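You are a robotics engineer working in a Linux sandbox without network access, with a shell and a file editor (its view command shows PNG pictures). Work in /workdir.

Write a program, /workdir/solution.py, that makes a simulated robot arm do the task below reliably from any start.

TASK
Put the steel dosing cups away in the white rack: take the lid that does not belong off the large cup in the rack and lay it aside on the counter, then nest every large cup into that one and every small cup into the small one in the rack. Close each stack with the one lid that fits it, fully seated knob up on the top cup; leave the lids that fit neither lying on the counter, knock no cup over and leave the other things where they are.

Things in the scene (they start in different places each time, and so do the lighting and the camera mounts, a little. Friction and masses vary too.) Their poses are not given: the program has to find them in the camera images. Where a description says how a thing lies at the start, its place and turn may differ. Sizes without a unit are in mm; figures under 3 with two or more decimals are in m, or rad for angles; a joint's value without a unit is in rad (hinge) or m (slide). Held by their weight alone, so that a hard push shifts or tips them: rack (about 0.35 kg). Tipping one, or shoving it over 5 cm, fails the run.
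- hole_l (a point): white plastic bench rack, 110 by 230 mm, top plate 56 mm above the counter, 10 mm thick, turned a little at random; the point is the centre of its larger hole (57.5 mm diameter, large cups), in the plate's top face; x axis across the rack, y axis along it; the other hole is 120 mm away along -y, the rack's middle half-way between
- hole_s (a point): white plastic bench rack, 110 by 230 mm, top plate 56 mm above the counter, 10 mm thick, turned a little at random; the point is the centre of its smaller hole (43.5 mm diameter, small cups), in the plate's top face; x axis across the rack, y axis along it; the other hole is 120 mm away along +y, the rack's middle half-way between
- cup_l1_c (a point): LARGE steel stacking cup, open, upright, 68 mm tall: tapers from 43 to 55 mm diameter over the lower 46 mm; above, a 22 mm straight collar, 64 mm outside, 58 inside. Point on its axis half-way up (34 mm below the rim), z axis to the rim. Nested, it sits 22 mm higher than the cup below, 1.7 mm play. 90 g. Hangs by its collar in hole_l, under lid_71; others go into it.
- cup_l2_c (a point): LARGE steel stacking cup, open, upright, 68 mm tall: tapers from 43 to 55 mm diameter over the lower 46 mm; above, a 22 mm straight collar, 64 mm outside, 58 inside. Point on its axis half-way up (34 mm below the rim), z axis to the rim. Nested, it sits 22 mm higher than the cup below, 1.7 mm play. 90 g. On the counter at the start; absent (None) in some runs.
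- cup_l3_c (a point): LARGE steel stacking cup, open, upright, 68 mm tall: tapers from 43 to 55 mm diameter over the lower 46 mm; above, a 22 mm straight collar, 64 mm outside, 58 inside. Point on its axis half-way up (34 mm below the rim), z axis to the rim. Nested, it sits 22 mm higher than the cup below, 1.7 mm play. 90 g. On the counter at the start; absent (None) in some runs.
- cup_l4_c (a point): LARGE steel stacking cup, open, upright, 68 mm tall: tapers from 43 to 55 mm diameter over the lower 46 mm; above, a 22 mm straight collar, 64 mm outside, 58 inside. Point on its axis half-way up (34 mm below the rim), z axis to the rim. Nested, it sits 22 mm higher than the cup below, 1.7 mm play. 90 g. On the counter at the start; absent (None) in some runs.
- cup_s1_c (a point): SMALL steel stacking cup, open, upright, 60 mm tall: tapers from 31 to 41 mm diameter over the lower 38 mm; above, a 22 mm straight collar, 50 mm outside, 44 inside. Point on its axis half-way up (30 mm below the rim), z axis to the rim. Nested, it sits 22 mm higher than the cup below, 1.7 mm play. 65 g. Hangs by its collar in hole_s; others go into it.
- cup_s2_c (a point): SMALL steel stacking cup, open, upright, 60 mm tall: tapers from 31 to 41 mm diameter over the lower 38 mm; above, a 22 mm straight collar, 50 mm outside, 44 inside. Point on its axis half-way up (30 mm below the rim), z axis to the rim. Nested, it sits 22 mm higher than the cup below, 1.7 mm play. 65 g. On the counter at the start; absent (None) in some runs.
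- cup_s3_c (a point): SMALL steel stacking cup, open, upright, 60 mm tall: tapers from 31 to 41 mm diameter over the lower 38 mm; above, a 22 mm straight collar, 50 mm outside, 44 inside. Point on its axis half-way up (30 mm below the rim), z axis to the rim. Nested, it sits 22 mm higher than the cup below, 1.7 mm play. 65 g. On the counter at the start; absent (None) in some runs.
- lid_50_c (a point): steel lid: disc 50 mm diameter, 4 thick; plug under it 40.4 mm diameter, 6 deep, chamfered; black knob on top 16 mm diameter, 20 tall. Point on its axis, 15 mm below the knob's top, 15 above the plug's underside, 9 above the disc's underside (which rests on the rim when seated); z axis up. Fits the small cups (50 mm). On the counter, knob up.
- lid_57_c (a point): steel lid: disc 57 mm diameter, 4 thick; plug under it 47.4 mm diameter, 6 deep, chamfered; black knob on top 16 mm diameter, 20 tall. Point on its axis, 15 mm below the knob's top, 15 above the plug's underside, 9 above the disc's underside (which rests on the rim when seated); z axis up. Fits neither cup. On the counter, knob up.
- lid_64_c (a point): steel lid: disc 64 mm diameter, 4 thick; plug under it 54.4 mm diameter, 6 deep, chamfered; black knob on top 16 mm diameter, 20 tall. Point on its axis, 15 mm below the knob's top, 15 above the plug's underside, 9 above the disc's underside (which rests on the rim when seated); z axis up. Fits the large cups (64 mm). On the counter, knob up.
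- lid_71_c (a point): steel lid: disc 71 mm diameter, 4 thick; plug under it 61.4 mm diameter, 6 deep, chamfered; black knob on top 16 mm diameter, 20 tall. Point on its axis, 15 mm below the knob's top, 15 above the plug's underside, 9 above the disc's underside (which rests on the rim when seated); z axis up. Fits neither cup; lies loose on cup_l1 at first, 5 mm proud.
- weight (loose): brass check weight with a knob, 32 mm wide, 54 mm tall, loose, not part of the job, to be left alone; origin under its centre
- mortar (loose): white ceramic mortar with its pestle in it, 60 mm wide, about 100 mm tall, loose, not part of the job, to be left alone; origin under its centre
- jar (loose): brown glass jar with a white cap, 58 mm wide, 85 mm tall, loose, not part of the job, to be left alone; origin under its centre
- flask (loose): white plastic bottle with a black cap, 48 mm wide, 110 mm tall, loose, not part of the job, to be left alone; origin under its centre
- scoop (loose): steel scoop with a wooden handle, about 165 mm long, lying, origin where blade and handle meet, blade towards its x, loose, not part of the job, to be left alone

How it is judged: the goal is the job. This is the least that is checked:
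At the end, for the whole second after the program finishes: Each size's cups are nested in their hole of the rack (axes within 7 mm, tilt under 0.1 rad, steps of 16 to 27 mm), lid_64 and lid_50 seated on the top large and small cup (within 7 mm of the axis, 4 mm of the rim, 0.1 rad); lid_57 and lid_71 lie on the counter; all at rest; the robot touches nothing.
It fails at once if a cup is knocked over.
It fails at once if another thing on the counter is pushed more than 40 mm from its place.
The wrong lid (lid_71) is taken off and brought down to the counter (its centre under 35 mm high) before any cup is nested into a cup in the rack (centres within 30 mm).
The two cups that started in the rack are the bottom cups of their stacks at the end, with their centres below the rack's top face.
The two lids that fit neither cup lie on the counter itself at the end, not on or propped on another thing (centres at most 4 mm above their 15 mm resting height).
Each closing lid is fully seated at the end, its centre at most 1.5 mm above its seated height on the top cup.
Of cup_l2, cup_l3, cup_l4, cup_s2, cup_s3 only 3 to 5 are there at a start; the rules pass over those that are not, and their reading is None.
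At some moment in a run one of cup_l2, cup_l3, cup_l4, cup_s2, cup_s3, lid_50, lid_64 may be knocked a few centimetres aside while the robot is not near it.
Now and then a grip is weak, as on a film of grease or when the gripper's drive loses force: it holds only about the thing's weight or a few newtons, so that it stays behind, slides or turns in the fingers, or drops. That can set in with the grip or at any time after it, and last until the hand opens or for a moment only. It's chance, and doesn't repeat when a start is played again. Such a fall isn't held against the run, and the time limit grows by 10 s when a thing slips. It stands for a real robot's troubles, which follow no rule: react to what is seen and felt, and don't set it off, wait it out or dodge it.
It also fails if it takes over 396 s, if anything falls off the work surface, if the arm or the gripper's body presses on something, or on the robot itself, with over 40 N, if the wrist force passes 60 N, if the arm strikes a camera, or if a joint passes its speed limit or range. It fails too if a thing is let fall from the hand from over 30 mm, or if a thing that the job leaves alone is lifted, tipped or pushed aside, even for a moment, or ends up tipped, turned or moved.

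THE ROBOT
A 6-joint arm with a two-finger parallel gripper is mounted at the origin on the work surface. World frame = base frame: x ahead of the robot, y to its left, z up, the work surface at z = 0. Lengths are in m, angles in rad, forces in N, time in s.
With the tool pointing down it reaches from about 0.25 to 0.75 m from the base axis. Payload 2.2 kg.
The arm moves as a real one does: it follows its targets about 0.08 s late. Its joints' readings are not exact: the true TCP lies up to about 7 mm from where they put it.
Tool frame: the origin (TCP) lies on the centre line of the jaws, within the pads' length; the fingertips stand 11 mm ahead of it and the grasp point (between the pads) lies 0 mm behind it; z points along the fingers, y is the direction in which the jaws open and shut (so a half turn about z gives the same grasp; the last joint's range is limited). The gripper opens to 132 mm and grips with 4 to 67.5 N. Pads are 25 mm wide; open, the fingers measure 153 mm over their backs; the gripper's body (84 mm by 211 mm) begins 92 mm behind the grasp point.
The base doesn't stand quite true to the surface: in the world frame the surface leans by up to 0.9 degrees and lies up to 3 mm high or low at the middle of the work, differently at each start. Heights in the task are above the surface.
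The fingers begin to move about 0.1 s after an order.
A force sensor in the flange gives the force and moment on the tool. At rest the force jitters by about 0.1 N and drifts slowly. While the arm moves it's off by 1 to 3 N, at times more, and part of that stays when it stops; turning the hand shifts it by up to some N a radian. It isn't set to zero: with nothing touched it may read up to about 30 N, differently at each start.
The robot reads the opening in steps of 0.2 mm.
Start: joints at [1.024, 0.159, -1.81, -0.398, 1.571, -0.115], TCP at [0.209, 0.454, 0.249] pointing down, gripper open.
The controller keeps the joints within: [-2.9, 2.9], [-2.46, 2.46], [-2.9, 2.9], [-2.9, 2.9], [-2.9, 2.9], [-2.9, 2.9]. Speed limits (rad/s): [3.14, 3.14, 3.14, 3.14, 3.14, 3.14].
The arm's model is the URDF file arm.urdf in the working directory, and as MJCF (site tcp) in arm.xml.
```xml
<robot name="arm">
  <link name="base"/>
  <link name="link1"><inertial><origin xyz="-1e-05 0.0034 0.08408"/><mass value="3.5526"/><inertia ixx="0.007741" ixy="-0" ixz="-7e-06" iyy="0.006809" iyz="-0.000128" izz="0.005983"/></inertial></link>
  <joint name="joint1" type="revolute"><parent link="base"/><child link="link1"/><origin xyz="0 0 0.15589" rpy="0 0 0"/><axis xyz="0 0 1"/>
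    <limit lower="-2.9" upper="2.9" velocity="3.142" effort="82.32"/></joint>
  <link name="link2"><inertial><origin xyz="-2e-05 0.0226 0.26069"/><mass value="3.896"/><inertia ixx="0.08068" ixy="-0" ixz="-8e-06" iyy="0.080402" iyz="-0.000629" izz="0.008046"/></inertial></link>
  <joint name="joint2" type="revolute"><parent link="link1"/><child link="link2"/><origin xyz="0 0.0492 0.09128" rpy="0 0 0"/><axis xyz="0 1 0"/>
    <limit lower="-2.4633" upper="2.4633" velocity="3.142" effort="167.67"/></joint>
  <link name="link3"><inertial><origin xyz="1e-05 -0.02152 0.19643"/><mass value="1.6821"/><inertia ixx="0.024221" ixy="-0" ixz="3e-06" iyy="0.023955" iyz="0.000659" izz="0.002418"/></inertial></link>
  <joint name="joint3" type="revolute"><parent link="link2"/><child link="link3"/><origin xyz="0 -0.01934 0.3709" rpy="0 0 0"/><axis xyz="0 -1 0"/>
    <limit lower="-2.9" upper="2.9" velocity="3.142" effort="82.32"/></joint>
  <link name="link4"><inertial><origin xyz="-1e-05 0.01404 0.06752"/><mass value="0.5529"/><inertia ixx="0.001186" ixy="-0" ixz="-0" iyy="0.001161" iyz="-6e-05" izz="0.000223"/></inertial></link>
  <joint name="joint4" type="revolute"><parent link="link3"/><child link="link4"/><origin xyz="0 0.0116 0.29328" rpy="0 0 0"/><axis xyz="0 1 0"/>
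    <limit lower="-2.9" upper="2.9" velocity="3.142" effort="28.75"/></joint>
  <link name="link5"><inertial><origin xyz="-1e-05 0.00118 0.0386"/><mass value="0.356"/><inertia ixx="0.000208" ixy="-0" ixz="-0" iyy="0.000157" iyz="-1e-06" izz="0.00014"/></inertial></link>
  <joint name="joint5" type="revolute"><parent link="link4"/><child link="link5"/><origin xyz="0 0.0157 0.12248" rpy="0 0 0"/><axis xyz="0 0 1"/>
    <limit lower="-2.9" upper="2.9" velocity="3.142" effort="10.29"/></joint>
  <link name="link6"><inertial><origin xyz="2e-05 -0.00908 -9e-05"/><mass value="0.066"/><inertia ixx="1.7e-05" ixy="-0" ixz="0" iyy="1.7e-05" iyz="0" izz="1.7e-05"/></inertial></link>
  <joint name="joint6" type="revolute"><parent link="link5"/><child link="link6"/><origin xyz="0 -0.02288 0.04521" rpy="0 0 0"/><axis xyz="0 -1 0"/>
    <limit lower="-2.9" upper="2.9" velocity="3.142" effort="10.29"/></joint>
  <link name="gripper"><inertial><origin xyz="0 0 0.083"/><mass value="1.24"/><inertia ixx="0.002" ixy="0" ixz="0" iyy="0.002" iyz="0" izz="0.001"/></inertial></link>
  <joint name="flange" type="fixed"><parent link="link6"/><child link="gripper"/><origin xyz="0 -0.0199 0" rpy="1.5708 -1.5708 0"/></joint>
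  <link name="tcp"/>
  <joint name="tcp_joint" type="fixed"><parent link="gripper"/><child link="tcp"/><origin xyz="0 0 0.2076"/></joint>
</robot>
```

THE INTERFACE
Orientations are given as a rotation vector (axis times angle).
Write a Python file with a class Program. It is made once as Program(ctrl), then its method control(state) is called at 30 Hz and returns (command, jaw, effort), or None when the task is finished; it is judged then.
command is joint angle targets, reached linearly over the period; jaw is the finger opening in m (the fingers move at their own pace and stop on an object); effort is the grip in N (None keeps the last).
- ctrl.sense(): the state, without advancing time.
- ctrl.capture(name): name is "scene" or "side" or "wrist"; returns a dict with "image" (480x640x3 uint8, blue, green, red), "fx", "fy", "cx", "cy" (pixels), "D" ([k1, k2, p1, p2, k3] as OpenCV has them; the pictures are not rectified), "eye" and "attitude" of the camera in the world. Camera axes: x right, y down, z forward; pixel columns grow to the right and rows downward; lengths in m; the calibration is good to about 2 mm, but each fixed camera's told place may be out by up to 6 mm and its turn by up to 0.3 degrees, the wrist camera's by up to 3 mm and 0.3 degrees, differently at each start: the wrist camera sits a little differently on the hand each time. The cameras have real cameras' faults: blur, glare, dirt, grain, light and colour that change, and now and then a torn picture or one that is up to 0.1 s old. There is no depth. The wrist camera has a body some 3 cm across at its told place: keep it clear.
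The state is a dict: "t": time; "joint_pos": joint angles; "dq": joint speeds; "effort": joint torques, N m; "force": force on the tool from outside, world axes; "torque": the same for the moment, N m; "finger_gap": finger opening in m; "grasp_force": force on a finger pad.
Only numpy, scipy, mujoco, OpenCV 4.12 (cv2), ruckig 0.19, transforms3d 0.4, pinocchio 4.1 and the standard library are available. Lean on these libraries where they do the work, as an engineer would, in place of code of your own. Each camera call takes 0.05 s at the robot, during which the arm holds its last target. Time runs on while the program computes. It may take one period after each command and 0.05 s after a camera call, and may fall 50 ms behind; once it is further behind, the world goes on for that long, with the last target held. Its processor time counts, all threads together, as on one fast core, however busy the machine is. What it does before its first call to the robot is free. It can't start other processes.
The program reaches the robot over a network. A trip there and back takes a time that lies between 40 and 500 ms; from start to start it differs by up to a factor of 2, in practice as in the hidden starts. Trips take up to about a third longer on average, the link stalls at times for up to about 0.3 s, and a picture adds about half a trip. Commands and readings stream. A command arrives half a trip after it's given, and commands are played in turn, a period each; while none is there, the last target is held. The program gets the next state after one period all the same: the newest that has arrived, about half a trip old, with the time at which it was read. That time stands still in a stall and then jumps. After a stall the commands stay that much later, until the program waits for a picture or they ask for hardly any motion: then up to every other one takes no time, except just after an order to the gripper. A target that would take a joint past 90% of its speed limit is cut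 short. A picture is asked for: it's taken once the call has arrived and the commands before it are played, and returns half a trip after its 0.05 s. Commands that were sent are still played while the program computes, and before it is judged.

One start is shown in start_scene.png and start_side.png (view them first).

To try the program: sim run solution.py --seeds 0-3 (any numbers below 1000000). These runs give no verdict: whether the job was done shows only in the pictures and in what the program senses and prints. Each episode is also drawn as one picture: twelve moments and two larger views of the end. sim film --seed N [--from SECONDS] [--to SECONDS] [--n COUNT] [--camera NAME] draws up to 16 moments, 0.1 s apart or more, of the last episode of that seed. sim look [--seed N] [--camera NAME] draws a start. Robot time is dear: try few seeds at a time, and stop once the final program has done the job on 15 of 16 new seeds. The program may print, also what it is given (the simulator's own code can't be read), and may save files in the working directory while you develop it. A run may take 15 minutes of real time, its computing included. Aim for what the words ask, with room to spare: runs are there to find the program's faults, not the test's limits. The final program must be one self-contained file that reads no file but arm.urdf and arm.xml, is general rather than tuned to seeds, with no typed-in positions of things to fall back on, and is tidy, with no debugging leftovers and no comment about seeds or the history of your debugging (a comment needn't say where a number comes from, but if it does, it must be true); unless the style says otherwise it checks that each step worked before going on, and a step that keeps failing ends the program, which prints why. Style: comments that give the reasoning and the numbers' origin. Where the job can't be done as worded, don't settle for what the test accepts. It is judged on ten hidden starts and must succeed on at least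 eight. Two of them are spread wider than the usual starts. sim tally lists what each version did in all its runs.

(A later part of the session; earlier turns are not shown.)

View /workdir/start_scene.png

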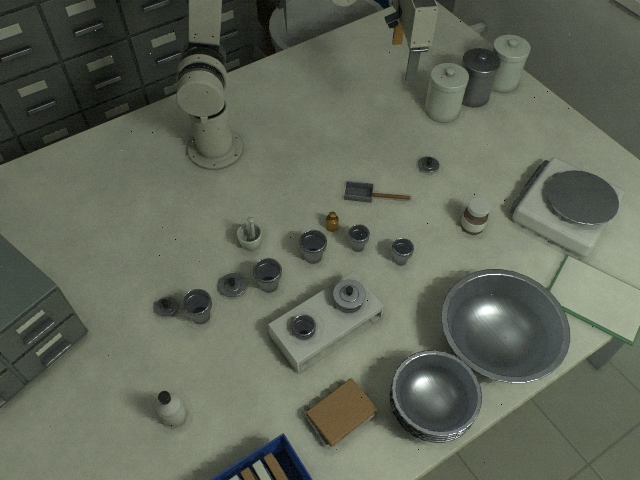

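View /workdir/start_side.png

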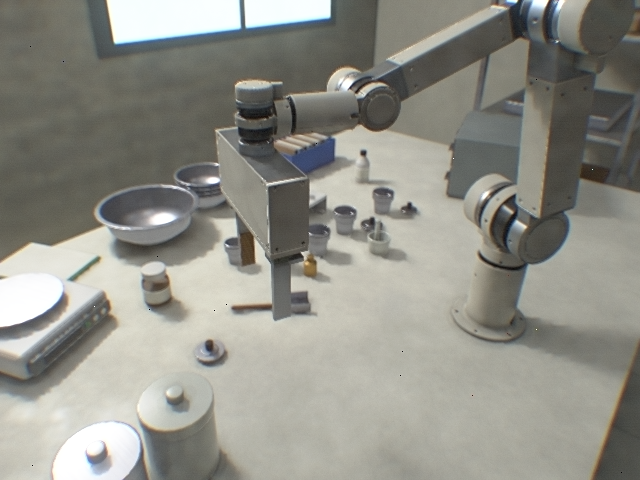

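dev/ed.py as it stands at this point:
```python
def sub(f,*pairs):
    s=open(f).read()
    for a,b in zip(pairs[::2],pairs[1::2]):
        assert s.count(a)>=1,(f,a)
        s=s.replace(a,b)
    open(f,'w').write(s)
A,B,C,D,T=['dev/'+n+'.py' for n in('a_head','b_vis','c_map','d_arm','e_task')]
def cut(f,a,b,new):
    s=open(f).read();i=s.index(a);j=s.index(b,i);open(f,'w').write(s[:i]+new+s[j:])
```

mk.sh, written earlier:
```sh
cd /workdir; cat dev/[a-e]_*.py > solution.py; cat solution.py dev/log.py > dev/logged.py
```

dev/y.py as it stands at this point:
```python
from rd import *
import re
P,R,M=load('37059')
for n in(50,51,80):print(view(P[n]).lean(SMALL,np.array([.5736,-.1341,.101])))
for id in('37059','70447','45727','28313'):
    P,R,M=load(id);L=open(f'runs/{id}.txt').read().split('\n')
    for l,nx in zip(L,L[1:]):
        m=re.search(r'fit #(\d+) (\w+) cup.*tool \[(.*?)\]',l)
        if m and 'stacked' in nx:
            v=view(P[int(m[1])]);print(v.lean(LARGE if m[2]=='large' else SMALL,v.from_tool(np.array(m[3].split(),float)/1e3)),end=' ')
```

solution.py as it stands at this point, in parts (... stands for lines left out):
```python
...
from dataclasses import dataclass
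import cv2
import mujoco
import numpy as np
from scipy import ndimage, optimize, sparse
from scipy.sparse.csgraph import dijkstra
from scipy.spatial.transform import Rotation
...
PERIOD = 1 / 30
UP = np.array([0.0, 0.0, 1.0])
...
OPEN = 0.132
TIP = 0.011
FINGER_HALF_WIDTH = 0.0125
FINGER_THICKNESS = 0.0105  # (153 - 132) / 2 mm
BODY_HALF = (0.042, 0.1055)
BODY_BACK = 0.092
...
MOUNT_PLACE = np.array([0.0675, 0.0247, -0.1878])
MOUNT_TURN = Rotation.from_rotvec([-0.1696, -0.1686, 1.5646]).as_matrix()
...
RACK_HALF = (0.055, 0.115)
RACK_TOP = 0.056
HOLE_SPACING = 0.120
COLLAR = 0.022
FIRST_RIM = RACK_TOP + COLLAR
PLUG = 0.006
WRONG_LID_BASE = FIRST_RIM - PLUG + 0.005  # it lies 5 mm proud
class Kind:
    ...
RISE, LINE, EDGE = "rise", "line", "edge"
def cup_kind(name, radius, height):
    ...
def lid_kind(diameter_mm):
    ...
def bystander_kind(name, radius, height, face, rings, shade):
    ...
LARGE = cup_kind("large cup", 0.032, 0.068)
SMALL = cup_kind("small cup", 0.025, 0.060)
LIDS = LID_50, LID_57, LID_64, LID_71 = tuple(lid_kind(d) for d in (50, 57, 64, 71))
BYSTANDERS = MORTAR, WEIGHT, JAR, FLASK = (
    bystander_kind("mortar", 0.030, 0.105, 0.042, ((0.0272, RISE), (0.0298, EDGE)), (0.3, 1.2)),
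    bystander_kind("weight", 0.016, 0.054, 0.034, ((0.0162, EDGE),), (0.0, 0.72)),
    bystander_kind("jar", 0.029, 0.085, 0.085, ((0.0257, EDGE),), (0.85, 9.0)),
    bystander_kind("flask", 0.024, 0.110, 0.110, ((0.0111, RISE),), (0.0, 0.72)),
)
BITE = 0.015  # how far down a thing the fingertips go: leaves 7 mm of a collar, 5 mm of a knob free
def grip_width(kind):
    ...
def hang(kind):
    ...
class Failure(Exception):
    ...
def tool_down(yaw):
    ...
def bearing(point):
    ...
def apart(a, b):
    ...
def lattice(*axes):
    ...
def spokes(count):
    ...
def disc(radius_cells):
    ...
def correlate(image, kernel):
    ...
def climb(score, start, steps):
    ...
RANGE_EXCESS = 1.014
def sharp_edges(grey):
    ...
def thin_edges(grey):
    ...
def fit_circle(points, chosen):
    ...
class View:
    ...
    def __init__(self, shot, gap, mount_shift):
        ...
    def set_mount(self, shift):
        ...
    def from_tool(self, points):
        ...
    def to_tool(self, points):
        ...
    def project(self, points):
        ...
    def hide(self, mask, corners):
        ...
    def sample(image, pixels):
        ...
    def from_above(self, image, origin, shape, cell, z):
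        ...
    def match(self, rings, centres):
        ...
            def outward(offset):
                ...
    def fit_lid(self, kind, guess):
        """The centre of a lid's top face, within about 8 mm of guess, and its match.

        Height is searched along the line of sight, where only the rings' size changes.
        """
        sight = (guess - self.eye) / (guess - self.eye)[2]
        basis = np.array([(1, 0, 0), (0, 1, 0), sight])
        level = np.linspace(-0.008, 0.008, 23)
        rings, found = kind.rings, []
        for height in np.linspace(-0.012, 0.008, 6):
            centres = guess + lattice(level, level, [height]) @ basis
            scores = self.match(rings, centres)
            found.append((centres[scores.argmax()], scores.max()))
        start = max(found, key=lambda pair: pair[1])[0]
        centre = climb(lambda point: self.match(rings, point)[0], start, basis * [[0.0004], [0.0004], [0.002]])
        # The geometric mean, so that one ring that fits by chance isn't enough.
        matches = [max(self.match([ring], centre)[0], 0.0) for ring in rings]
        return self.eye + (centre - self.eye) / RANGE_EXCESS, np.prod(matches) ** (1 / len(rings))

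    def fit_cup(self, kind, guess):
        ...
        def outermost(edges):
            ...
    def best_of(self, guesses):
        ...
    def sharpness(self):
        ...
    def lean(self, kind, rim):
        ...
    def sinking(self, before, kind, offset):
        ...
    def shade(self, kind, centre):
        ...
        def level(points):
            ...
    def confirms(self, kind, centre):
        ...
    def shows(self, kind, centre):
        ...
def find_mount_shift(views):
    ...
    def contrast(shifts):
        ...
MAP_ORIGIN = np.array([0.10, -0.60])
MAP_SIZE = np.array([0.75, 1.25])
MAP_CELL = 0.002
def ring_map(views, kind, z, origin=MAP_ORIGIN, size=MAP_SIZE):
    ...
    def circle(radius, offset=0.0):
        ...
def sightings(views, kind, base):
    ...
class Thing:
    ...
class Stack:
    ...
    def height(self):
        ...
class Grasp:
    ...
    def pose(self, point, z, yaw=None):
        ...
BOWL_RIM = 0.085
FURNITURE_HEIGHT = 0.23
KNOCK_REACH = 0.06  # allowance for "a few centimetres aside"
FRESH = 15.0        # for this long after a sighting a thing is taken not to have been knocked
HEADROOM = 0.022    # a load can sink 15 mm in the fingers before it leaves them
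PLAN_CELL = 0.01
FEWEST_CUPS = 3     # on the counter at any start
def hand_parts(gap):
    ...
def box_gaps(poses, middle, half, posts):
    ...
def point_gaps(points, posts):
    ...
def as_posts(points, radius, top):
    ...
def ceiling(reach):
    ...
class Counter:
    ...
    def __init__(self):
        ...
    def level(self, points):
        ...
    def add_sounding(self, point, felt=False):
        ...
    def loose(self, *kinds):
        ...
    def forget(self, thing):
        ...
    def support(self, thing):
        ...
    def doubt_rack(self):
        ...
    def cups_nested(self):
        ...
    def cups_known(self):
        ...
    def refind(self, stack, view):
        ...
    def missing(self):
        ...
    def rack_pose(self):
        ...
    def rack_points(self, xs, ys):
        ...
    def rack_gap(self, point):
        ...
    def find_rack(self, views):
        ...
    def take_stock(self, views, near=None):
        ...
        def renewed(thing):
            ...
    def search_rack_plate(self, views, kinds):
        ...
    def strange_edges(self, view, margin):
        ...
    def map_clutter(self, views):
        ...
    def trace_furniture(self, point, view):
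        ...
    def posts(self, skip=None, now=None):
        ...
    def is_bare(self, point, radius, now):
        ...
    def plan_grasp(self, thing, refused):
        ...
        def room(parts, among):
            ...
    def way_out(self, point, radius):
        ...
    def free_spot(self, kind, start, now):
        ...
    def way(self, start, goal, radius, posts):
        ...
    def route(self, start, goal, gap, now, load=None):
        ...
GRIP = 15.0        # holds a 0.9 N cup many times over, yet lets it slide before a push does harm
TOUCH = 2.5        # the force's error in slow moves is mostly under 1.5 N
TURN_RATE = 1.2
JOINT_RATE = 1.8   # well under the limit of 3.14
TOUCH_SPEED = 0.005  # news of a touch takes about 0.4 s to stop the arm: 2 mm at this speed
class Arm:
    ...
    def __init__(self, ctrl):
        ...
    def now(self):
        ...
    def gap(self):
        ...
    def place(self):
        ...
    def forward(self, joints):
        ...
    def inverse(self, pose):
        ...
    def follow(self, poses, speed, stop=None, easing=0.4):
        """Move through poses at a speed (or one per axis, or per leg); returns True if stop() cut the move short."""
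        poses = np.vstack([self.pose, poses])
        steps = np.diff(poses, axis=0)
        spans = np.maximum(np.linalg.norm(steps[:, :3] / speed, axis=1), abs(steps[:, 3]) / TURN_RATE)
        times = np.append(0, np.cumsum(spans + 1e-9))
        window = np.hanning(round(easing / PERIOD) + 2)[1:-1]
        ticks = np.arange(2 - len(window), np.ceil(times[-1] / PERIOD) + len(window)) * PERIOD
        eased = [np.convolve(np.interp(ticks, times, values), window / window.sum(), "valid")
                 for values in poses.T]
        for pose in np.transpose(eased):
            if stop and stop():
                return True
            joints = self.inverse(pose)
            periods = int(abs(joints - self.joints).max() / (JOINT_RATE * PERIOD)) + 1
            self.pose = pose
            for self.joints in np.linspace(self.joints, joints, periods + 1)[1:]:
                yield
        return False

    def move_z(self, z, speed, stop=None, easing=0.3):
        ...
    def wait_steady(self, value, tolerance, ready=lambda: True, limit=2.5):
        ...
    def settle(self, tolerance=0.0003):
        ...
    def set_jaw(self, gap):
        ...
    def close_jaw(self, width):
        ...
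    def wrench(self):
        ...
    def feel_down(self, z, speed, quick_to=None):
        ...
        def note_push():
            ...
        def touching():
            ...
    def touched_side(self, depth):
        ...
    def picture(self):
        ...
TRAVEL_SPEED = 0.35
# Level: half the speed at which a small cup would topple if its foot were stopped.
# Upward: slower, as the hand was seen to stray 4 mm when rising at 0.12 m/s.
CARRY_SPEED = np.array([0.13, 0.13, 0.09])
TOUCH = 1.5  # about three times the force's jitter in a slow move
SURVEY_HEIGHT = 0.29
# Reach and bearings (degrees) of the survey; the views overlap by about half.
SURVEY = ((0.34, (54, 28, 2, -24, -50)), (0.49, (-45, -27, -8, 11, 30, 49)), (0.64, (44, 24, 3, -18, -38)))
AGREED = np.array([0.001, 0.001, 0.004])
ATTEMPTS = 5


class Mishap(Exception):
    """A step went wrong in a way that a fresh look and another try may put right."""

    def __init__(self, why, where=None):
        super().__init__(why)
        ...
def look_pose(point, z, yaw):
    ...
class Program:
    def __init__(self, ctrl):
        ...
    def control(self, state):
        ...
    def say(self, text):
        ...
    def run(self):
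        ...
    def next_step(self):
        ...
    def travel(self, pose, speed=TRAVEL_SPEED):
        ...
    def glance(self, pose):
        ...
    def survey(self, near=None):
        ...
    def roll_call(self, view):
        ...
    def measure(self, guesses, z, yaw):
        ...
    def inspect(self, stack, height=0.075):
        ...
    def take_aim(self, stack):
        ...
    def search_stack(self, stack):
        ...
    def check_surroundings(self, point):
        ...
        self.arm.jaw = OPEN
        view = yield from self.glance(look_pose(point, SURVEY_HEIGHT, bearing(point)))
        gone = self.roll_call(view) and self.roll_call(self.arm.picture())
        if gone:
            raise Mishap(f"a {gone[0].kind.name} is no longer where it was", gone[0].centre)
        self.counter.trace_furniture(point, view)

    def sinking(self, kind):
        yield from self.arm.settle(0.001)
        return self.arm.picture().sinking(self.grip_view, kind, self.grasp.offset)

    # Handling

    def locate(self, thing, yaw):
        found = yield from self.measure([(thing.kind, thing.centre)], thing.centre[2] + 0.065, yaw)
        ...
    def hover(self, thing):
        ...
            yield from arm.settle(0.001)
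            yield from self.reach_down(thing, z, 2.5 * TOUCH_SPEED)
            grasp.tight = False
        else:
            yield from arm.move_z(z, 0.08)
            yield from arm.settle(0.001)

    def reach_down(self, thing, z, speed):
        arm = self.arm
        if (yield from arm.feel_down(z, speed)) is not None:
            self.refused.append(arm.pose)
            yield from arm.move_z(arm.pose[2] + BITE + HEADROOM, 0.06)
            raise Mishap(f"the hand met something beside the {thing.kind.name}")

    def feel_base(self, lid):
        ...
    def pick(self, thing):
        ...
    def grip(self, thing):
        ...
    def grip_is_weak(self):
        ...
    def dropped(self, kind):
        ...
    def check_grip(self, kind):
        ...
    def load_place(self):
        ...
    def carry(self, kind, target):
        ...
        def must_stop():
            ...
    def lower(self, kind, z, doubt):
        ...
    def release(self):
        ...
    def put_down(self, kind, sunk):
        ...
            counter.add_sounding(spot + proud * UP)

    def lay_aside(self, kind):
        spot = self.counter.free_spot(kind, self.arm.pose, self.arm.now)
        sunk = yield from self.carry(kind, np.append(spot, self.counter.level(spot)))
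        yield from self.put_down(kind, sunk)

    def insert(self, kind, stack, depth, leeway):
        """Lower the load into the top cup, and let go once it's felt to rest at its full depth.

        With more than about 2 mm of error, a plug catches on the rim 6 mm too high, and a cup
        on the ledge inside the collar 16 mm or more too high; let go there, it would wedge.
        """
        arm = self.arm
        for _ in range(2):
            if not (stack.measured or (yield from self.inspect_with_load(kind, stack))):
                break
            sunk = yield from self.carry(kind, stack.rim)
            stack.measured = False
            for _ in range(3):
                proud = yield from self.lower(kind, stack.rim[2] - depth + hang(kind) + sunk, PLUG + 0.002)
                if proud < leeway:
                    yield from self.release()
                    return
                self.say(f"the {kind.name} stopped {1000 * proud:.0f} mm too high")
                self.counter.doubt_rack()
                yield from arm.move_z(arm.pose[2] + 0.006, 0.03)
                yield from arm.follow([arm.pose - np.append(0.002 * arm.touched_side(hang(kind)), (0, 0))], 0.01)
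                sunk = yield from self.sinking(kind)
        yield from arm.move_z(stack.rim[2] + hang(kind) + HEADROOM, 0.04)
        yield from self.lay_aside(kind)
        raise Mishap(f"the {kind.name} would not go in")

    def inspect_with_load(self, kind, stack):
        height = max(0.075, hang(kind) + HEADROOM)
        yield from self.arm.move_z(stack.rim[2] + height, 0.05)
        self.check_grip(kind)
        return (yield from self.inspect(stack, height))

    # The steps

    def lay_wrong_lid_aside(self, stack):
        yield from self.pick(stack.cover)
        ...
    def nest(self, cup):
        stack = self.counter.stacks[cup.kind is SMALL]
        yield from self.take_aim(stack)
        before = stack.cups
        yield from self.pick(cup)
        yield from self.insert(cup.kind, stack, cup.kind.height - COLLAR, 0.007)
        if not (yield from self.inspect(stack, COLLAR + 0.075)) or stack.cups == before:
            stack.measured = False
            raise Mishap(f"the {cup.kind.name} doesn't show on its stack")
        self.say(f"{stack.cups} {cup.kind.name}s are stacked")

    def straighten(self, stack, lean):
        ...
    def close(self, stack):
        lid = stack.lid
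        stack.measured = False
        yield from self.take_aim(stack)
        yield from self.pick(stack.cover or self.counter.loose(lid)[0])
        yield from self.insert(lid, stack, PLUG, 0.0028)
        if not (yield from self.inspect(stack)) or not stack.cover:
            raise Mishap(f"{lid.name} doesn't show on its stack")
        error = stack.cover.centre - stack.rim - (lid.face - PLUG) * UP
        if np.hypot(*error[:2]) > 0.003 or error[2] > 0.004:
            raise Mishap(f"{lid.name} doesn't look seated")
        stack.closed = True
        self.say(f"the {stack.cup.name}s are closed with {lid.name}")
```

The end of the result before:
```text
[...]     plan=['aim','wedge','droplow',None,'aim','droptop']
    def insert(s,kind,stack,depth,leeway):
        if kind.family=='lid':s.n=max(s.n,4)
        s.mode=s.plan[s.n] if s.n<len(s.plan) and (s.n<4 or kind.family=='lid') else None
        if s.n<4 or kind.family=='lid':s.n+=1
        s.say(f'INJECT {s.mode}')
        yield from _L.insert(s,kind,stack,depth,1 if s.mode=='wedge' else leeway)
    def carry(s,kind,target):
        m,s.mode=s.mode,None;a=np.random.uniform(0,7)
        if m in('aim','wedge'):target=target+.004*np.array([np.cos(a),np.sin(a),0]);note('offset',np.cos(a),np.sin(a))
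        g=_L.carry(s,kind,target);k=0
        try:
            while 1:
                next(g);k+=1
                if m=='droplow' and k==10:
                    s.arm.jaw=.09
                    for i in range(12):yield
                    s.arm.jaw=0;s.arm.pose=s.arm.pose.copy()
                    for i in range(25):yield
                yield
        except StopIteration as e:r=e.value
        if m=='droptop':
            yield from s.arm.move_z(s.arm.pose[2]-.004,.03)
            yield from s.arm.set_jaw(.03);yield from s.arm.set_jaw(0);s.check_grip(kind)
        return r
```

```bash
cd /workdir && grep -n "^TOUCH" dev/*.py; ls runs old2; for f in runs/*.txt; do echo == $f; grep -E "offset|too high|INJECT|lower" $f | cut -c1-90; done; cat dev/rd.py; sim tally | tail -30
```

```bash
cd /workdir && grep -h "down to" runs/*.txt $(ls -t old2/*.txt | head -8) | grep None | awk '{print $6, $(NF)}' | tr -d ']' | sort -k2 -n | tail -20; grep -h "met something" runs/*.txt old2/*.txt
```

```text
dev/d_arm.py:4:TOUCH = 2.5        # the force's error in slow moves is mostly under 1.5 N
dev/d_arm.py:7:TOUCH_SPEED = 0.005  # news of a touch takes about 0.4 s to stop the arm: 2 mm at this speed
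dev/e_task.py:7:TOUCH = 1.5  # about three times the force's jitter in a slow move
dev/injected.py:874:TOUCH = 2.5        # the force's error in slow moves is mostly under 1.5 N
dev/injected.py:877:TOUCH_SPEED = 0.005  # news of a touch takes about 0.4 s to stop the arm: 2 mm at this speed
dev/injected.py:1036:TOUCH = 1.5  # about three times the force's jitter in a slow move
dev/logged.py:874:TOUCH = 2.5        # the force's error in slow moves is mostly under 1.5 N
dev/logged.py:877:TOUCH_SPEED = 0.005  # news of a touch takes about 0.4 s to stop the arm: 2 mm at this speed
dev/logged.py:1036:TOUCH = 1.5  # about three times the force's jitter in a slow move
old2:
02497.pkl
02497.txt
24430.pkl
24430.txt
28313.pkl
28313.txt
30549.pkl
30549.txt
37059.pkl
37059.txt
45727.pkl
45727.txt
56310.pkl
56310.txt
56504.pkl
56504.txt
70447.pkl
70447.txt
85181.pkl
85181.txt

runs:
30549.pkl
30549.txt
56504.pkl
56504.txt
85181.pkl
85181.txt
== runs/30549.txt
  66.5    lower -1.2 gap 15.5
  87.0 SAY INJECT aim plane [ 3.3  2.9  6.6 -1.3]
  87.0 offset 0.266517651537471 0.9638300376201975
  95.3    lower 26.1 gap 65.6
  95.3 SAY the large cup stopped 26 mm too high plane [ 3.3  2.9  6.6 -1.3]
  99.2    lower 20.5 gap 65.8
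  99.2 SAY the large cup stopped 21 mm too high plane [ 3.3  2.9  6.6 -1.3]
 102.7    lower 19.9 gap 65.8
 102.7 SAY the large cup stopped 20 mm too high plane [ 3.3  2.9  6.6 -1.3]
 113.8    lower 40.3 gap 65.8
 113.8 SAY the large cup stopped 40 mm too high plane [ 3.3  2.9  6.6 -1.3]
 118.2    lower 16.9 gap 65.8
 118.2 SAY the large cup stopped 17 mm too high plane [ 3.3  2.9  6.6 -1.3]
 122.2    lower 14.1 gap 65.8
 122.2 SAY the large cup stopped 14 mm too high plane [ 3.3  2.9  6.6 -1.3]
 135.8    lower 0.1 gap 65.8
 157.3 SAY INJECT wedge plane [ 3.6 -0.5 11.8 -1.5]
 157.3 offset 0.29734288166967143 -0.9547707634403013
 169.2    lower -0.3 gap 64.4
 202.1 SAY INJECT droplow plane [ 3.4  1.4 10.6 -1.6]
 224.8 SAY INJECT None plane [ 3.2  3.3  9.7 -1.6]
 236.0    lower 1.5 gap 64.1
 268.1 SAY INJECT None plane [ 3.   5.3 12.2 -1. ]
 281.3    lower 0.2 gap 50.1
 311.4 SAY INJECT aim plane [ 3.1  7.  13.4 -0.9]
 311.4 offset -0.950194466213046 -0.31165762685694787
 320.1    lower 3.3 gap 15.5
 320.1 SAY the lid_64 stopped 3 mm too high plane [ 3.1  7.  13.4 -0.9]
 325.2    lower 0.1 gap 15.5
 353.7 SAY INJECT droptop plane [ 3.4  5.9 12.5 -1.2]
 395.5 SAY INJECT None plane [ 3.4  5.9 12.5 -1.2]
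== runs/56504.txt
  77.3    lower 1.6 gap 15.5
 112.6 SAY INJECT aim plane [ 0.8 -5.4 -8.9  0.7]
 112.6 offset 0.9969243641730221 -0.07836971429203693
 122.7    lower 2.2 gap 63.9
 141.3 SAY INJECT wedge plane [ 0.3 -0.5 -9.3  1.5]
 141.3 offset 0.5544748310171608 -0.8322004937324244
 151.3    lower 0.8 gap 65.2
 174.1 SAY INJECT droplow plane [  1.4  -7.1 -11.5   0.4]
 197.9 SAY INJECT None plane [  1.5  -7.1 -11.9   0.4]
 208.1    lower 2.0 gap 50.5
 235.9 SAY INJECT aim plane [  2.2 -11.1 -11.8   0.1]
 235.9 offset -0.06764220152570356 -0.9977096434197457
 246.0    lower 3.4 gap 15.5
 246.0 SAY the lid_64 stopped 3 mm too high plane [  2.2 -11.1 -11.8   0.1]
 251.1    lower 1.9 gap 15.5
 281.3 SAY INJECT droptop plane [ 1.  -8.8 -7.4  1.2]
 326.7 SAY INJECT None plane [ 1.  -8.8 -7.4  1.2]
 338.6    lower -0.2 gap 15.5
== runs/85181.txt
  62.4    lower -0.2 gap 15.5
  82.6 SAY INJECT aim plane [  0.3  -3.8 -11.8   2.7]
  82.6 offset -0.25794644838490266 0.9661592155362463
  92.5    lower 14.9 gap 50.1
  92.5 SAY the small cup stopped 15 mm too high plane [  0.3  -3.8 -11.8   2.7]
  95.8    lower 14.6 gap 50.1
  95.8 SAY the small cup stopped 15 mm too high plane [  0.3  -3.8 -11.8   2.7]
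  99.1    lower 14.6 gap 50.1
  99.1 SAY the small cup stopped 15 mm too high plane [  0.3  -3.8 -11.8   2.7]
 112.5    lower -1.0 gap 50.1
 138.5 SAY INJECT wedge plane [ -0.8   7.2 -11.4   2.7]
 138.5 offset 0.7087389412884473 -0.7054708449690397
 146.2    lower 15.1 gap 49.9
 165.0 SAY INJECT droplow plane [-1.5 13.9 -3.4  2.4]
 187.3 SAY INJECT None plane [-1.8 16.6 -0.7  2.4]
 199.7    lower -2.7 gap 65.2
 225.7 SAY INJECT aim plane [-1.3 12.6  0.1  2.1]
 225.7 offset 0.6964675480879811 -0.7175882903589744
 234.6    lower 3.6 gap 15.5
 234.6 SAY the lid_64 stopped 4 mm too high plane [-1.3 12.6  0.1  2.1]
 239.5    lower 0.2 gap 15.5
 265.5 SAY INJECT droptop plane [-1.3 12.6  0.1  2.1]
 306.6 SAY INJECT None plane [-1.3 12.  -0.2  2. ]
 315.3    lower 4.5 gap 15.5
 315.3 SAY the lid_64 stopped 5 mm too high plane [-1.3 11.3 -0.5  1.8]
 319.5    lower 3.8 gap 15.5
 319.5 SAY the lid_64 stopped 4 mm too high plane [-1.3 11.3 -0.5  1.8]
 323.9    lower 3.0 gap 15.5
 323.9 SAY the lid_64 stopped 3 mm too high plane [-1.3 11.3 -0.5  1.8]
 334.6    lower 3.1 gap 15.5
 334.6 SAY the lid_64 stopped 3 mm too high plane [-1.2 11.1 -0.6  1.8]
 339.1    lower 1.9 gap 15.5
 378.9 SAY INJECT None plane [-0.7 13.1 -2.2  1.1]
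 388.3    lower -0.1 gap 15.5
from mont import *
import glob
sys.path.insert(0,'.');from solution import *
np.set_printoptions(precision=1,suppress=True,linewidth=170)
def load(id):
    P,R,M=[],[],[]
    for fn in sorted(glob.glob(f'runs/{id}*.pkl')):
        f=open(fn,'rb')
        while 1:
            try:a,b,c=pickle.load(f)
            except Exception:break
            for p in a:p['image']=cv2.imdecode(p['image'],1)
            P+=a;R+=b;M+=c
    return P,np.array(R),M
def view(p): return View(p,p['gap'],p['ms'])
def show(p,n):
    im=p['image'];im=np.clip(170*np.sqrt(im/np.median(im[:340])),0,255).astype('uint8')[:400].copy()
    cv2.putText(im,'#%d %.1f'%(n,p['t']),(4,18),0,.6,(0,0,255),2);return im
if __name__=='__main__':
    P,R,M=load(sys.argv[1]);mont([show(P[int(n)],int(n)) for n in sys.argv[2:]])
version 1, dev/p0.py: 1 runs, on seeds 1; peak wrist force 0 N, highest fall 0 mm, largest shift of a thing to be left alone 0 mm
version 2, dev/p1.py: 4 runs, on seeds 1-4; peak wrist force 6 N, highest fall 0 mm, largest shift of a thing to be left alone 0 mm
version 3, dev/p2.py: 3 runs, on seeds 5-7; peak wrist force 5 N, highest fall 0 mm, largest shift of a thing to be left alone 0 mm
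version 4, dev/logged.py: 1 runs, on seeds 1; peak wrist force 17 N, highest fall 0 mm, largest shift of a thing to be left alone 0 mm
version 5, dev/logged.py: 4 runs, on seeds 2-5; peak wrist force 30 N, highest fall 13 mm, largest shift of a thing to be left alone 0 mm
version 6, dev/logged.py: 4 runs, on seeds 5-8; peak wrist force 24 N, highest fall 1 mm, largest shift of a thing to be left alone 0 mm
version 7, dev/logged.py: 4 runs, on seeds 8-11; peak wrist force 60 N, highest fall 0 mm, largest shift of a thing to be left alone 5 mm
version 8, dev/logged.py: 4 runs, on seeds 10,12-14; peak wrist force 36 N, highest fall 7 mm, largest shift of a thing to be left alone 1 mm
version 9, dev/injected.py: 3 runs, on seeds 7,9,11; peak wrist force 28 N, highest fall 14 mm, largest shift of a thing to be left alone 4 mm
The program as it stands hasn't run.
```

```text
35 1.2
35 1.2
35 1.2
35 1.2
35 1.2
12 1.3
20 1.3
25 1.3
25 1.3
35 1.3
35 1.3
35 1.3
35 1.3
35 1.4
35 1.4
35 1.4
35 1.5
35 1.6
25 2.7
25 3.4
 167.2 SAY the fingers met something beside the lid_64 plane [-3.3 -2.1  3.7]
 202.8 SAY the fingers met something beside the lid_64 plane [-3.2  1.   5. ]
```

```bash
cd /workdir && cat > dev/t8.py <<'E'
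from rd import *
np.set_printoptions(precision=2,suppress=True,linewidth=170)
for id in ('30549','56504','85181'):
    P,R,M=load(id);L=open(f'runs/{id}.txt').read().split('\n')
    for l in L:
        if 'offset' in l: print(id,l)
        if 'too high' in l:
            t=float(l.split()[0]);i=np.searchsorted(R[:,0],t)
            w=R[i-75:i];z=R[i-100:i-80]
            F=w[:,9:12]-z[:,9:12].mean(0);T=w[:,14:17]-z[:,14:17].mean(0);k=F[:,2].argmax()
            print('  ',l[:50],'nudge',(R[i+45,1:3]-R[i,1:3])*1e3,'F',F[k],'T*1e3',T[k]*1e3,'pose',R[i,1:3]*1e3)
E
python3 dev/t8.py; dev/w 30549 84 140; dev/w 85181 300 345
```

```text
30549   87.0 offset 0.266517651537471 0.9638300376201975
     95.3 SAY the large cup stopped 26 mm too high pl nudge [-0.97 -1.75] F [-5.48 -7.36 28.46] T*1e3 [-1563.21  1161.85   -39.43] pose [608.45  18.61]
     99.2 SAY the large cup stopped 21 mm too high pl nudge [-0.24 -1.99] F [ 3.86 -2.26 24.77] T*1e3 [  -7.99 -906.74  -93.28] pose [607.48  16.86]
    102.7 SAY the large cup stopped 20 mm too high pl nudge [ 0.82 -1.82] F [-0.66  1.4   7.35] T*1e3 [295.44 246.38   1.5 ] pose [607.24  14.87]
    113.8 SAY the large cup stopped 40 mm too high pl nudge [ 1.47 -1.36] F [ 3.23 -0.56 11.73] T*1e3 [ -10.66 -744.91  -42.2 ] pose [597.05  18.72]
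    118.2 SAY the large cup stopped 17 mm too high pl nudge [-0.66 -1.89] F [-6.74 -0.2  22.29] T*1e3 [  48.89 1537.05   -5.72] pose [598.52  17.36]
    122.2 SAY the large cup stopped 14 mm too high pl nudge [-1.86 -0.75] F [-4.61  0.81 21.75] T*1e3 [ 159.   1138.     11.49] pose [597.86  15.48]
30549  157.3 offset 0.29734288166967143 -0.9547707634403013
30549  311.4 offset -0.950194466213046 -0.31165762685694787
    320.1 SAY the lid_64 stopped 3 mm too high plane  nudge [ 1.99 -0.24] F [ 1.23 -0.07  2.07] T*1e3 [  72.64 -462.06    3.36] pose [583.01  17.05]
56504  112.6 offset 0.9969243641730221 -0.07836971429203693
56504  141.3 offset 0.5544748310171608 -0.8322004937324244
56504  235.9 offset -0.06764220152570356 -0.9977096434197457
    246.0 SAY the lid_64 stopped 3 mm too high plane  nudge [-1.01 -1.73] F [-0.43 -0.05  1.97] T*1e3 [190.47 -17.73  15.21] pose [616.83 176.29]
85181   82.6 offset -0.25794644838490266 0.9661592155362463
     92.5 SAY the small cup stopped 15 mm too high pl nudge [-0.3  -1.98] F [-0.82  0.42 12.93] T*1e3 [230.62 248.63   1.25] pose [ 583.05 -112.51]
     95.8 SAY the small cup stopped 15 mm too high pl nudge [-0.25  1.98] F [-3.7   2.26 14.83] T*1e3 [325.95 781.89   5.16] pose [ 582.75 -114.48]
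     99.1 SAY the small cup stopped 15 mm too high pl nudge [-1.94  0.5 ] F [-6.78  1.86 22.39] T*1e3 [ 605.3  1364.36   30.15] pose [ 582.5 -112.5]
85181  138.5 offset 0.7087389412884473 -0.7054708449690397
85181  225.7 offset 0.6964675480879811 -0.7175882903589744
    234.6 SAY the lid_64 stopped 4 mm too high plane  nudge [-1.82 -0.83] F [-0.86  0.48  1.58] T*1e3 [101.49  93.73  -1.95] pose [600.9    1.84]
    315.3 SAY the lid_64 stopped 5 mm too high plane  nudge [ 1.86 -0.74] F [ 1.51 -0.93  5.03] T*1e3 [ -13.13 -119.81    9.24] pose [598.29   3.3 ]
    319.5 SAY the lid_64 stopped 4 mm too high plane  nudge [1.36 1.47] F [1.27 0.66 6.45] T*1e3 [118.59 -80.65  13.08] pose [600.14   2.56]
    323.9 SAY the lid_64 stopped 3 mm too high plane  nudge [ 0.54 -1.93] F [ 2.05 -0.36  8.81] T*1e3 [  37.84 -363.53    0.56] pose [601.5    4.03]
    334.6 SAY the lid_64 stopped 3 mm too high plane  nudge [1.99 0.21] F [ 1.7  -0.47  4.73] T*1e3 [ -20.4  -125.39   11.78] pose [598.43   3.67]
== 30549
  87.0    sinking 0.0 gap 64.6
  87.0 SAY INJECT aim plane [ 3.3  2.9  6.6 -1.3]
  87.0 offset 0.266517651537471 0.9638300376201975
  92.3    sinking 0.0 gap 64.6
  95.3    down to 91.7 v 5 touch 125.8 Fmax [ 6.5  8.2 28.3]
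  95.3    lower 26.1 gap 65.6
  95.3 SAY the large cup stopped 26 mm too high plane [ 3.3  2.9  6.6 -1.3]
  97.4    sinking 0.0 gap 65.6
  99.2    down to 91.7 v 5 touch 120.2 Fmax [ 3.   2.9 24.3]
  99.2    lower 20.5 gap 65.8
  99.2 SAY the large cup stopped 21 mm too high plane [ 3.3  2.9  6.6 -1.3]
 101.0    sinking 0.0 gap 65.8
 102.7    down to 91.7 v 5 touch 119.6 Fmax [ 4.6  2.5 17.3]
 102.7    lower 19.9 gap 65.8
 102.7 SAY the large cup stopped 20 mm too high plane [ 3.3  2.9  6.6 -1.3]
 104.7    sinking 0.0 gap 65.8
 108.1    fit #34 large cup d [-10.3   4.   -1.2] tool [57.  20.5 87.9] m 0.65
 108.6    fit #35 large cup d [-10.3   4.   -1.3] tool [57.1 20.5 88. ] m 0.65
 111.4    sinking 0.0 gap 65.8
 113.8    down to 91.7 v 5 touch 140.0 Fmax [ 4.3  1.9 11.5]
 113.8    lower 40.3 gap 65.8
 113.8 SAY the large cup stopped 40 mm too high plane [ 3.3  2.9  6.6 -1.3]
 115.8    sinking 0.0 gap 65.8
 118.2    down to 91.7 v 5 touch 116.6 Fmax [ 6.5  1.8 22.6]
 118.2    lower 16.9 gap 65.8
 118.2 SAY the large cup stopped 17 mm too high plane [ 3.3  2.9  6.6 -1.3]
 120.4    sinking 0.0 gap 65.8
 122.2    down to 91.7 v 5 touch 113.8 Fmax [ 6.   1.9 21.7]
 122.2    lower 14.1 gap 65.8
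 122.2 SAY the large cup stopped 14 mm too high plane [ 3.3  2.9  6.6 -1.3]
 124.4    sinking 0.0 gap 65.8
 131.9    sinking 0.0 gap 65.8
 135.8    down to 56.5 v 5 touch 67.7 Fmax [ 1.9  1.6 15.5]
 135.8    lower 0.1 gap 65.8
== 85181
 303.3    down to 123.0 v 20 touch None Fmax [0.8 0.7 1. ]
 306.6    sinking 0.0 gap 15.5
 306.6 SAY INJECT None plane [-1.3 12.  -0.2  2. ]
 309.8    fit #103 large cup d [-0.7  0.5  0.1] tool [66.6 24.2 75.7] m 0.76
 312.7    sinking 0.0 gap 15.5
 315.3    down to 111.9 v 5 touch 124.4 Fmax [1.8 2.4 4.9]
 315.3    lower 4.5 gap 15.5
 315.3 SAY the lid_64 stopped 5 mm too high plane [-1.3 11.3 -0.5  1.8]
 317.3    sinking 0.0 gap 15.5
 319.5    down to 111.9 v 5 touch 123.7 Fmax [1.2 1.1 6.4]
 319.5    lower 3.8 gap 15.5
 319.5 SAY the lid_64 stopped 4 mm too high plane [-1.3 11.3 -0.5  1.8]
 321.6    sinking 0.0 gap 15.5
 323.9    down to 111.9 v 5 touch 122.9 Fmax [2.3 0.5 8.3]
 323.9    lower 3.0 gap 15.5
 323.9 SAY the lid_64 stopped 3 mm too high plane [-1.3 11.3 -0.5  1.8]
 325.6    sinking 0.0 gap 15.5
 328.9    fit #108 large cup d [0.1 0.4 1.3] tool [67.5 24.2 74.4] m 0.74
 331.6    sinking 0.0 gap 15.5
 334.6    down to 111.9 v 5 touch 122.9 Fmax [1.7 1.  4.9]
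 334.6    lower 3.1 gap 15.5
 334.6 SAY the lid_64 stopped 3 mm too high plane [-1.2 11.1 -0.6  1.8]
 336.5    sinking 0.0 gap 15.5
 339.1    down to 111.9 v 5 touch 121.8 Fmax [1.9 0.8 8.9]
 339.1    lower 1.9 gap 15.5
 343.2    fit #111 large cup d [-1.1  0.4  4.6] tool [66.2 24.3 71.2] m 0.78
 343.2    fit #111 lid_64 d [-1.2  0.7  1.6] tool [66.1 24.  70.2] m 0.45
 343.7    fit #112 large cup d [-1.1  0.4  4.8] tool [66.2 24.3 70.9] m 0.79
 343.7    fit #112 lid_64 d [-1.2  0.6  1.7] tool [66.1 24.1 70.1] m 0.45
 343.7 SAY the large cups are closed with lid_64 plane [-1.2 11.1 -0.6  1.8]
```

```bash
cd /workdir && cat > dev/x.py <<'E'
from ed import *
sub(T,"TOUCH = 1.5  # about three times the force's jitter in a slow move\n","")
sub(D,"TOUCH = 2.5        # the force's error in slow moves is mostly under 1.5 N","TOUCH = 2.0        # the force's error in slow moves was measured to be mostly under 1.5 N",
'''        """Move through poses at a speed (or one per axis, or per leg); returns True if stop() cut the move short."""''',
'''        """Move through poses; returns True if stop() cut the move short.

        The speed may be one number, one per axis or one per leg.
        """''')
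cut(T,"    def insert(","    def inspect_with_load",'''    def insert(self, kind, stack, depth, leeway):
        """Lower the load into the top cup, and let go once it's felt to rest at its full depth.

        With more than about 2 mm of error, a plug catches on the rim 3 to 6 mm too high, and a cup
        on the ledge inside the collar 13 mm or more too high; let go there, it could wedge. So it
        is moved 2 mm away from the touch; failing that the stack, which the push may have shifted,
        is looked at again; failing that too the load is set down, to be gripped anew.
        Returns how far above its full depth the load was felt to rest.
        """
        arm = self.arm
        for _ in range(2):
            if not (stack.measured or (yield from self.inspect_with_load(kind, stack))):
                break
            sunk = yield from self.carry(kind, stack.rim)
            stack.measured = False
            for nudged in (False, True):
                if nudged:
                    yield from arm.move_z(arm.pose[2] + 0.006, 0.03)
                    yield from arm.follow([arm.pose - np.append(0.002 * arm.touched_side(hang(kind)), (0, 0))], 0.01)
                    sunk = yield from self.sinking(kind)
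                proud = yield from self.lower(kind, stack.rim[2] - depth + hang(kind) + sunk, PLUG + 0.002)
                if proud < leeway:
                    yield from self.release()
                    return proud
                self.say(f"the {kind.name} stopped {1000 * proud:.0f} mm too high")
                self.counter.doubt_rack()
        yield from arm.move_z(stack.rim[2] + hang(kind) + HEADROOM, 0.04)
        yield from self.lay_aside(kind)
        raise Mishap(f"the {kind.name} would not go in")

''')
sub(T,'''    def inspect_with_load(self, kind, stack):
''','''    def inspect_with_load(self, kind, stack):
        """Inspect a stack from high enough for the load to pass over it."""
''',
'''        yield from self.insert(cup.kind, stack, cup.kind.height - COLLAR, 0.007)
''','''        # The leeway is about half the least height at which a cup catches.
        proud = yield from self.insert(cup.kind, stack, cup.kind.height - COLLAR, leeway=0.007)
''',
'''        self.say(f"{stack.cups} {cup.kind.name}s are stacked")''',
'''        self.say(f"{stack.cups} {cup.kind.name}s are stacked (felt at {1000 * proud:+.1f} mm)")''',
'''        yield from self.insert(lid, stack, PLUG, 0.0028)
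''','''        proud = yield from self.insert(lid, stack, PLUG, leeway=0.0028)
''',
'''        if np.hypot(*error[:2]) > 0.003 or error[2] > 0.004:
''','''        # The plug has 1.8 mm of play. Sight is only a rough check of the height, as lids
        # that were felt to be seated have looked up to 4 mm too high.
        if np.hypot(*error[:2]) > 0.003 or error[2] > 0.005:
''',
'''        self.say(f"the {stack.cup.name}s are closed with {lid.name}")''',
'''        self.say(f"the {stack.cup.name}s are closed with {lid.name} (felt at {1000 * proud:+.1f} mm, "
                 f"seen {1000 * np.hypot(*error[:2]):.1f} mm off the axis)")''',
"AGREED = np.array([0.001, 0.001, 0.004])\nATTEMPTS = 5\n",
"AGREED = np.array([0.001, 0.001, 0.004])  # two fits this close count as the same; height is the least sure\nATTEMPTS = 5\n",
'''    def sinking(self, kind):
''','''    def sinking(self, kind):
        """How far the load has slid down the fingers since it was gripped."""
''',
'''    def reach_down(self, thing, z, speed):
''','''    def reach_down(self, thing, z, speed):
        """Lower the empty hand to z; if it meets anything, back off and rule that grasp out."""
''',
"[(1, 0, 0), (0, 1, 0), sight]" if 0 else "ATTEMPTS = 5","ATTEMPTS = 5")
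sub(B,'''        rings, found = kind.rings, []
''','''        rings = kind.rings
        found = []
''')
E
python3 dev/x.py; sh dev/mk.sh; awk 'length>120{print FILENAME":"FNR}' solution.py; python3 -m pyflakes solution.py 2>&1|head
python3 - <<'E'
import re,ast
s=open('/workdir/solution.py').read();t=ast.parse(s)
names=[n.name for n in ast.walk(t) if isinstance(n,(ast.FunctionDef,ast.ClassDef))]+re.findall(r'^([A-Z_0-9]+) =',s,re.M)
print([n for n in set(names) if len(re.findall(r'\b'+n+r'\b',s))<2]); c=re.findall(r'^([A-Z_0-9]+) =',s,re.M);print([n for n in c if c.count(n)>1])
E
dev/go 10
```

```text
['control', 'to_tool', 'Program']
[]
seed 10: ran (396.23 s, 15.38 s of it while the program computed)
  peaks (forces smoothed over 0.04 s; joint_speed as a share of its limit): {'wrist_N': 27.8, 'joint_speed': 0.49}
  printed:
    log 37059
     30.6 s: on the counter: flask, jar, L, L, L, lid_50, lid_57, lid_64, mortar, S, S, weight
     73.4 s: the wrong lid lies on the counter
    108.0 s: 2 Ls are stacked (felt at -1.4 mm)
    142.1 s: 2 Ss are stacked (felt at -0.5 mm)
    183.7 s: the S stopped 13 mm too high
    187.9 s: the S stopped 12 mm too high
    198.2 s: the S stopped 33 mm too high
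    202.2 s: the S stopped 33 mm too high
    217.4 s: the S would not go in
    248.8 s: 3 Ss are stacked (felt at -1.7 mm)
    282.2 s: 3 Ls are stacked (felt at -2.5 mm)
    313.5 s: 4 Ls are stacked (felt at -1.7 mm)
    353.8 s: the Ls are closed with lid_64 (felt at -0.2 mm, seen 0.5 mm off the axis)
    394.3 s: the Ss are closed with lid_50 (felt at -0.4 mm, seen 0.3 mm off the axis)
    394.3 s: done
seed 10 drawn, picture: /workdir/pics/film_29_10.png
1 run
runs/37059.txt 2.7 -1.4 -0.5 13.4 12.4 33.1 32.6 1.2 -1.7 -2.5 -1.7 -0.2 -0.4
 144.5  grasp small cup [712. 230.  60.] turn -10 off -8 open 70 TIGHT
 353.8    fit #91 large cup d [0.6 0.1 3.6] tool [68.  24.6 
 353.8    fit #91 lid_64 d [0.4 0.4 1.7] tool [67.8 24.3 69.
 394.3    fit #101 small cup d [0.3 0.1 2.9] tool [67.6 24.5
 394.3    fit #101 lid_50 d [0.1 0.3 0.4] tool [67.3 24.3 71
```

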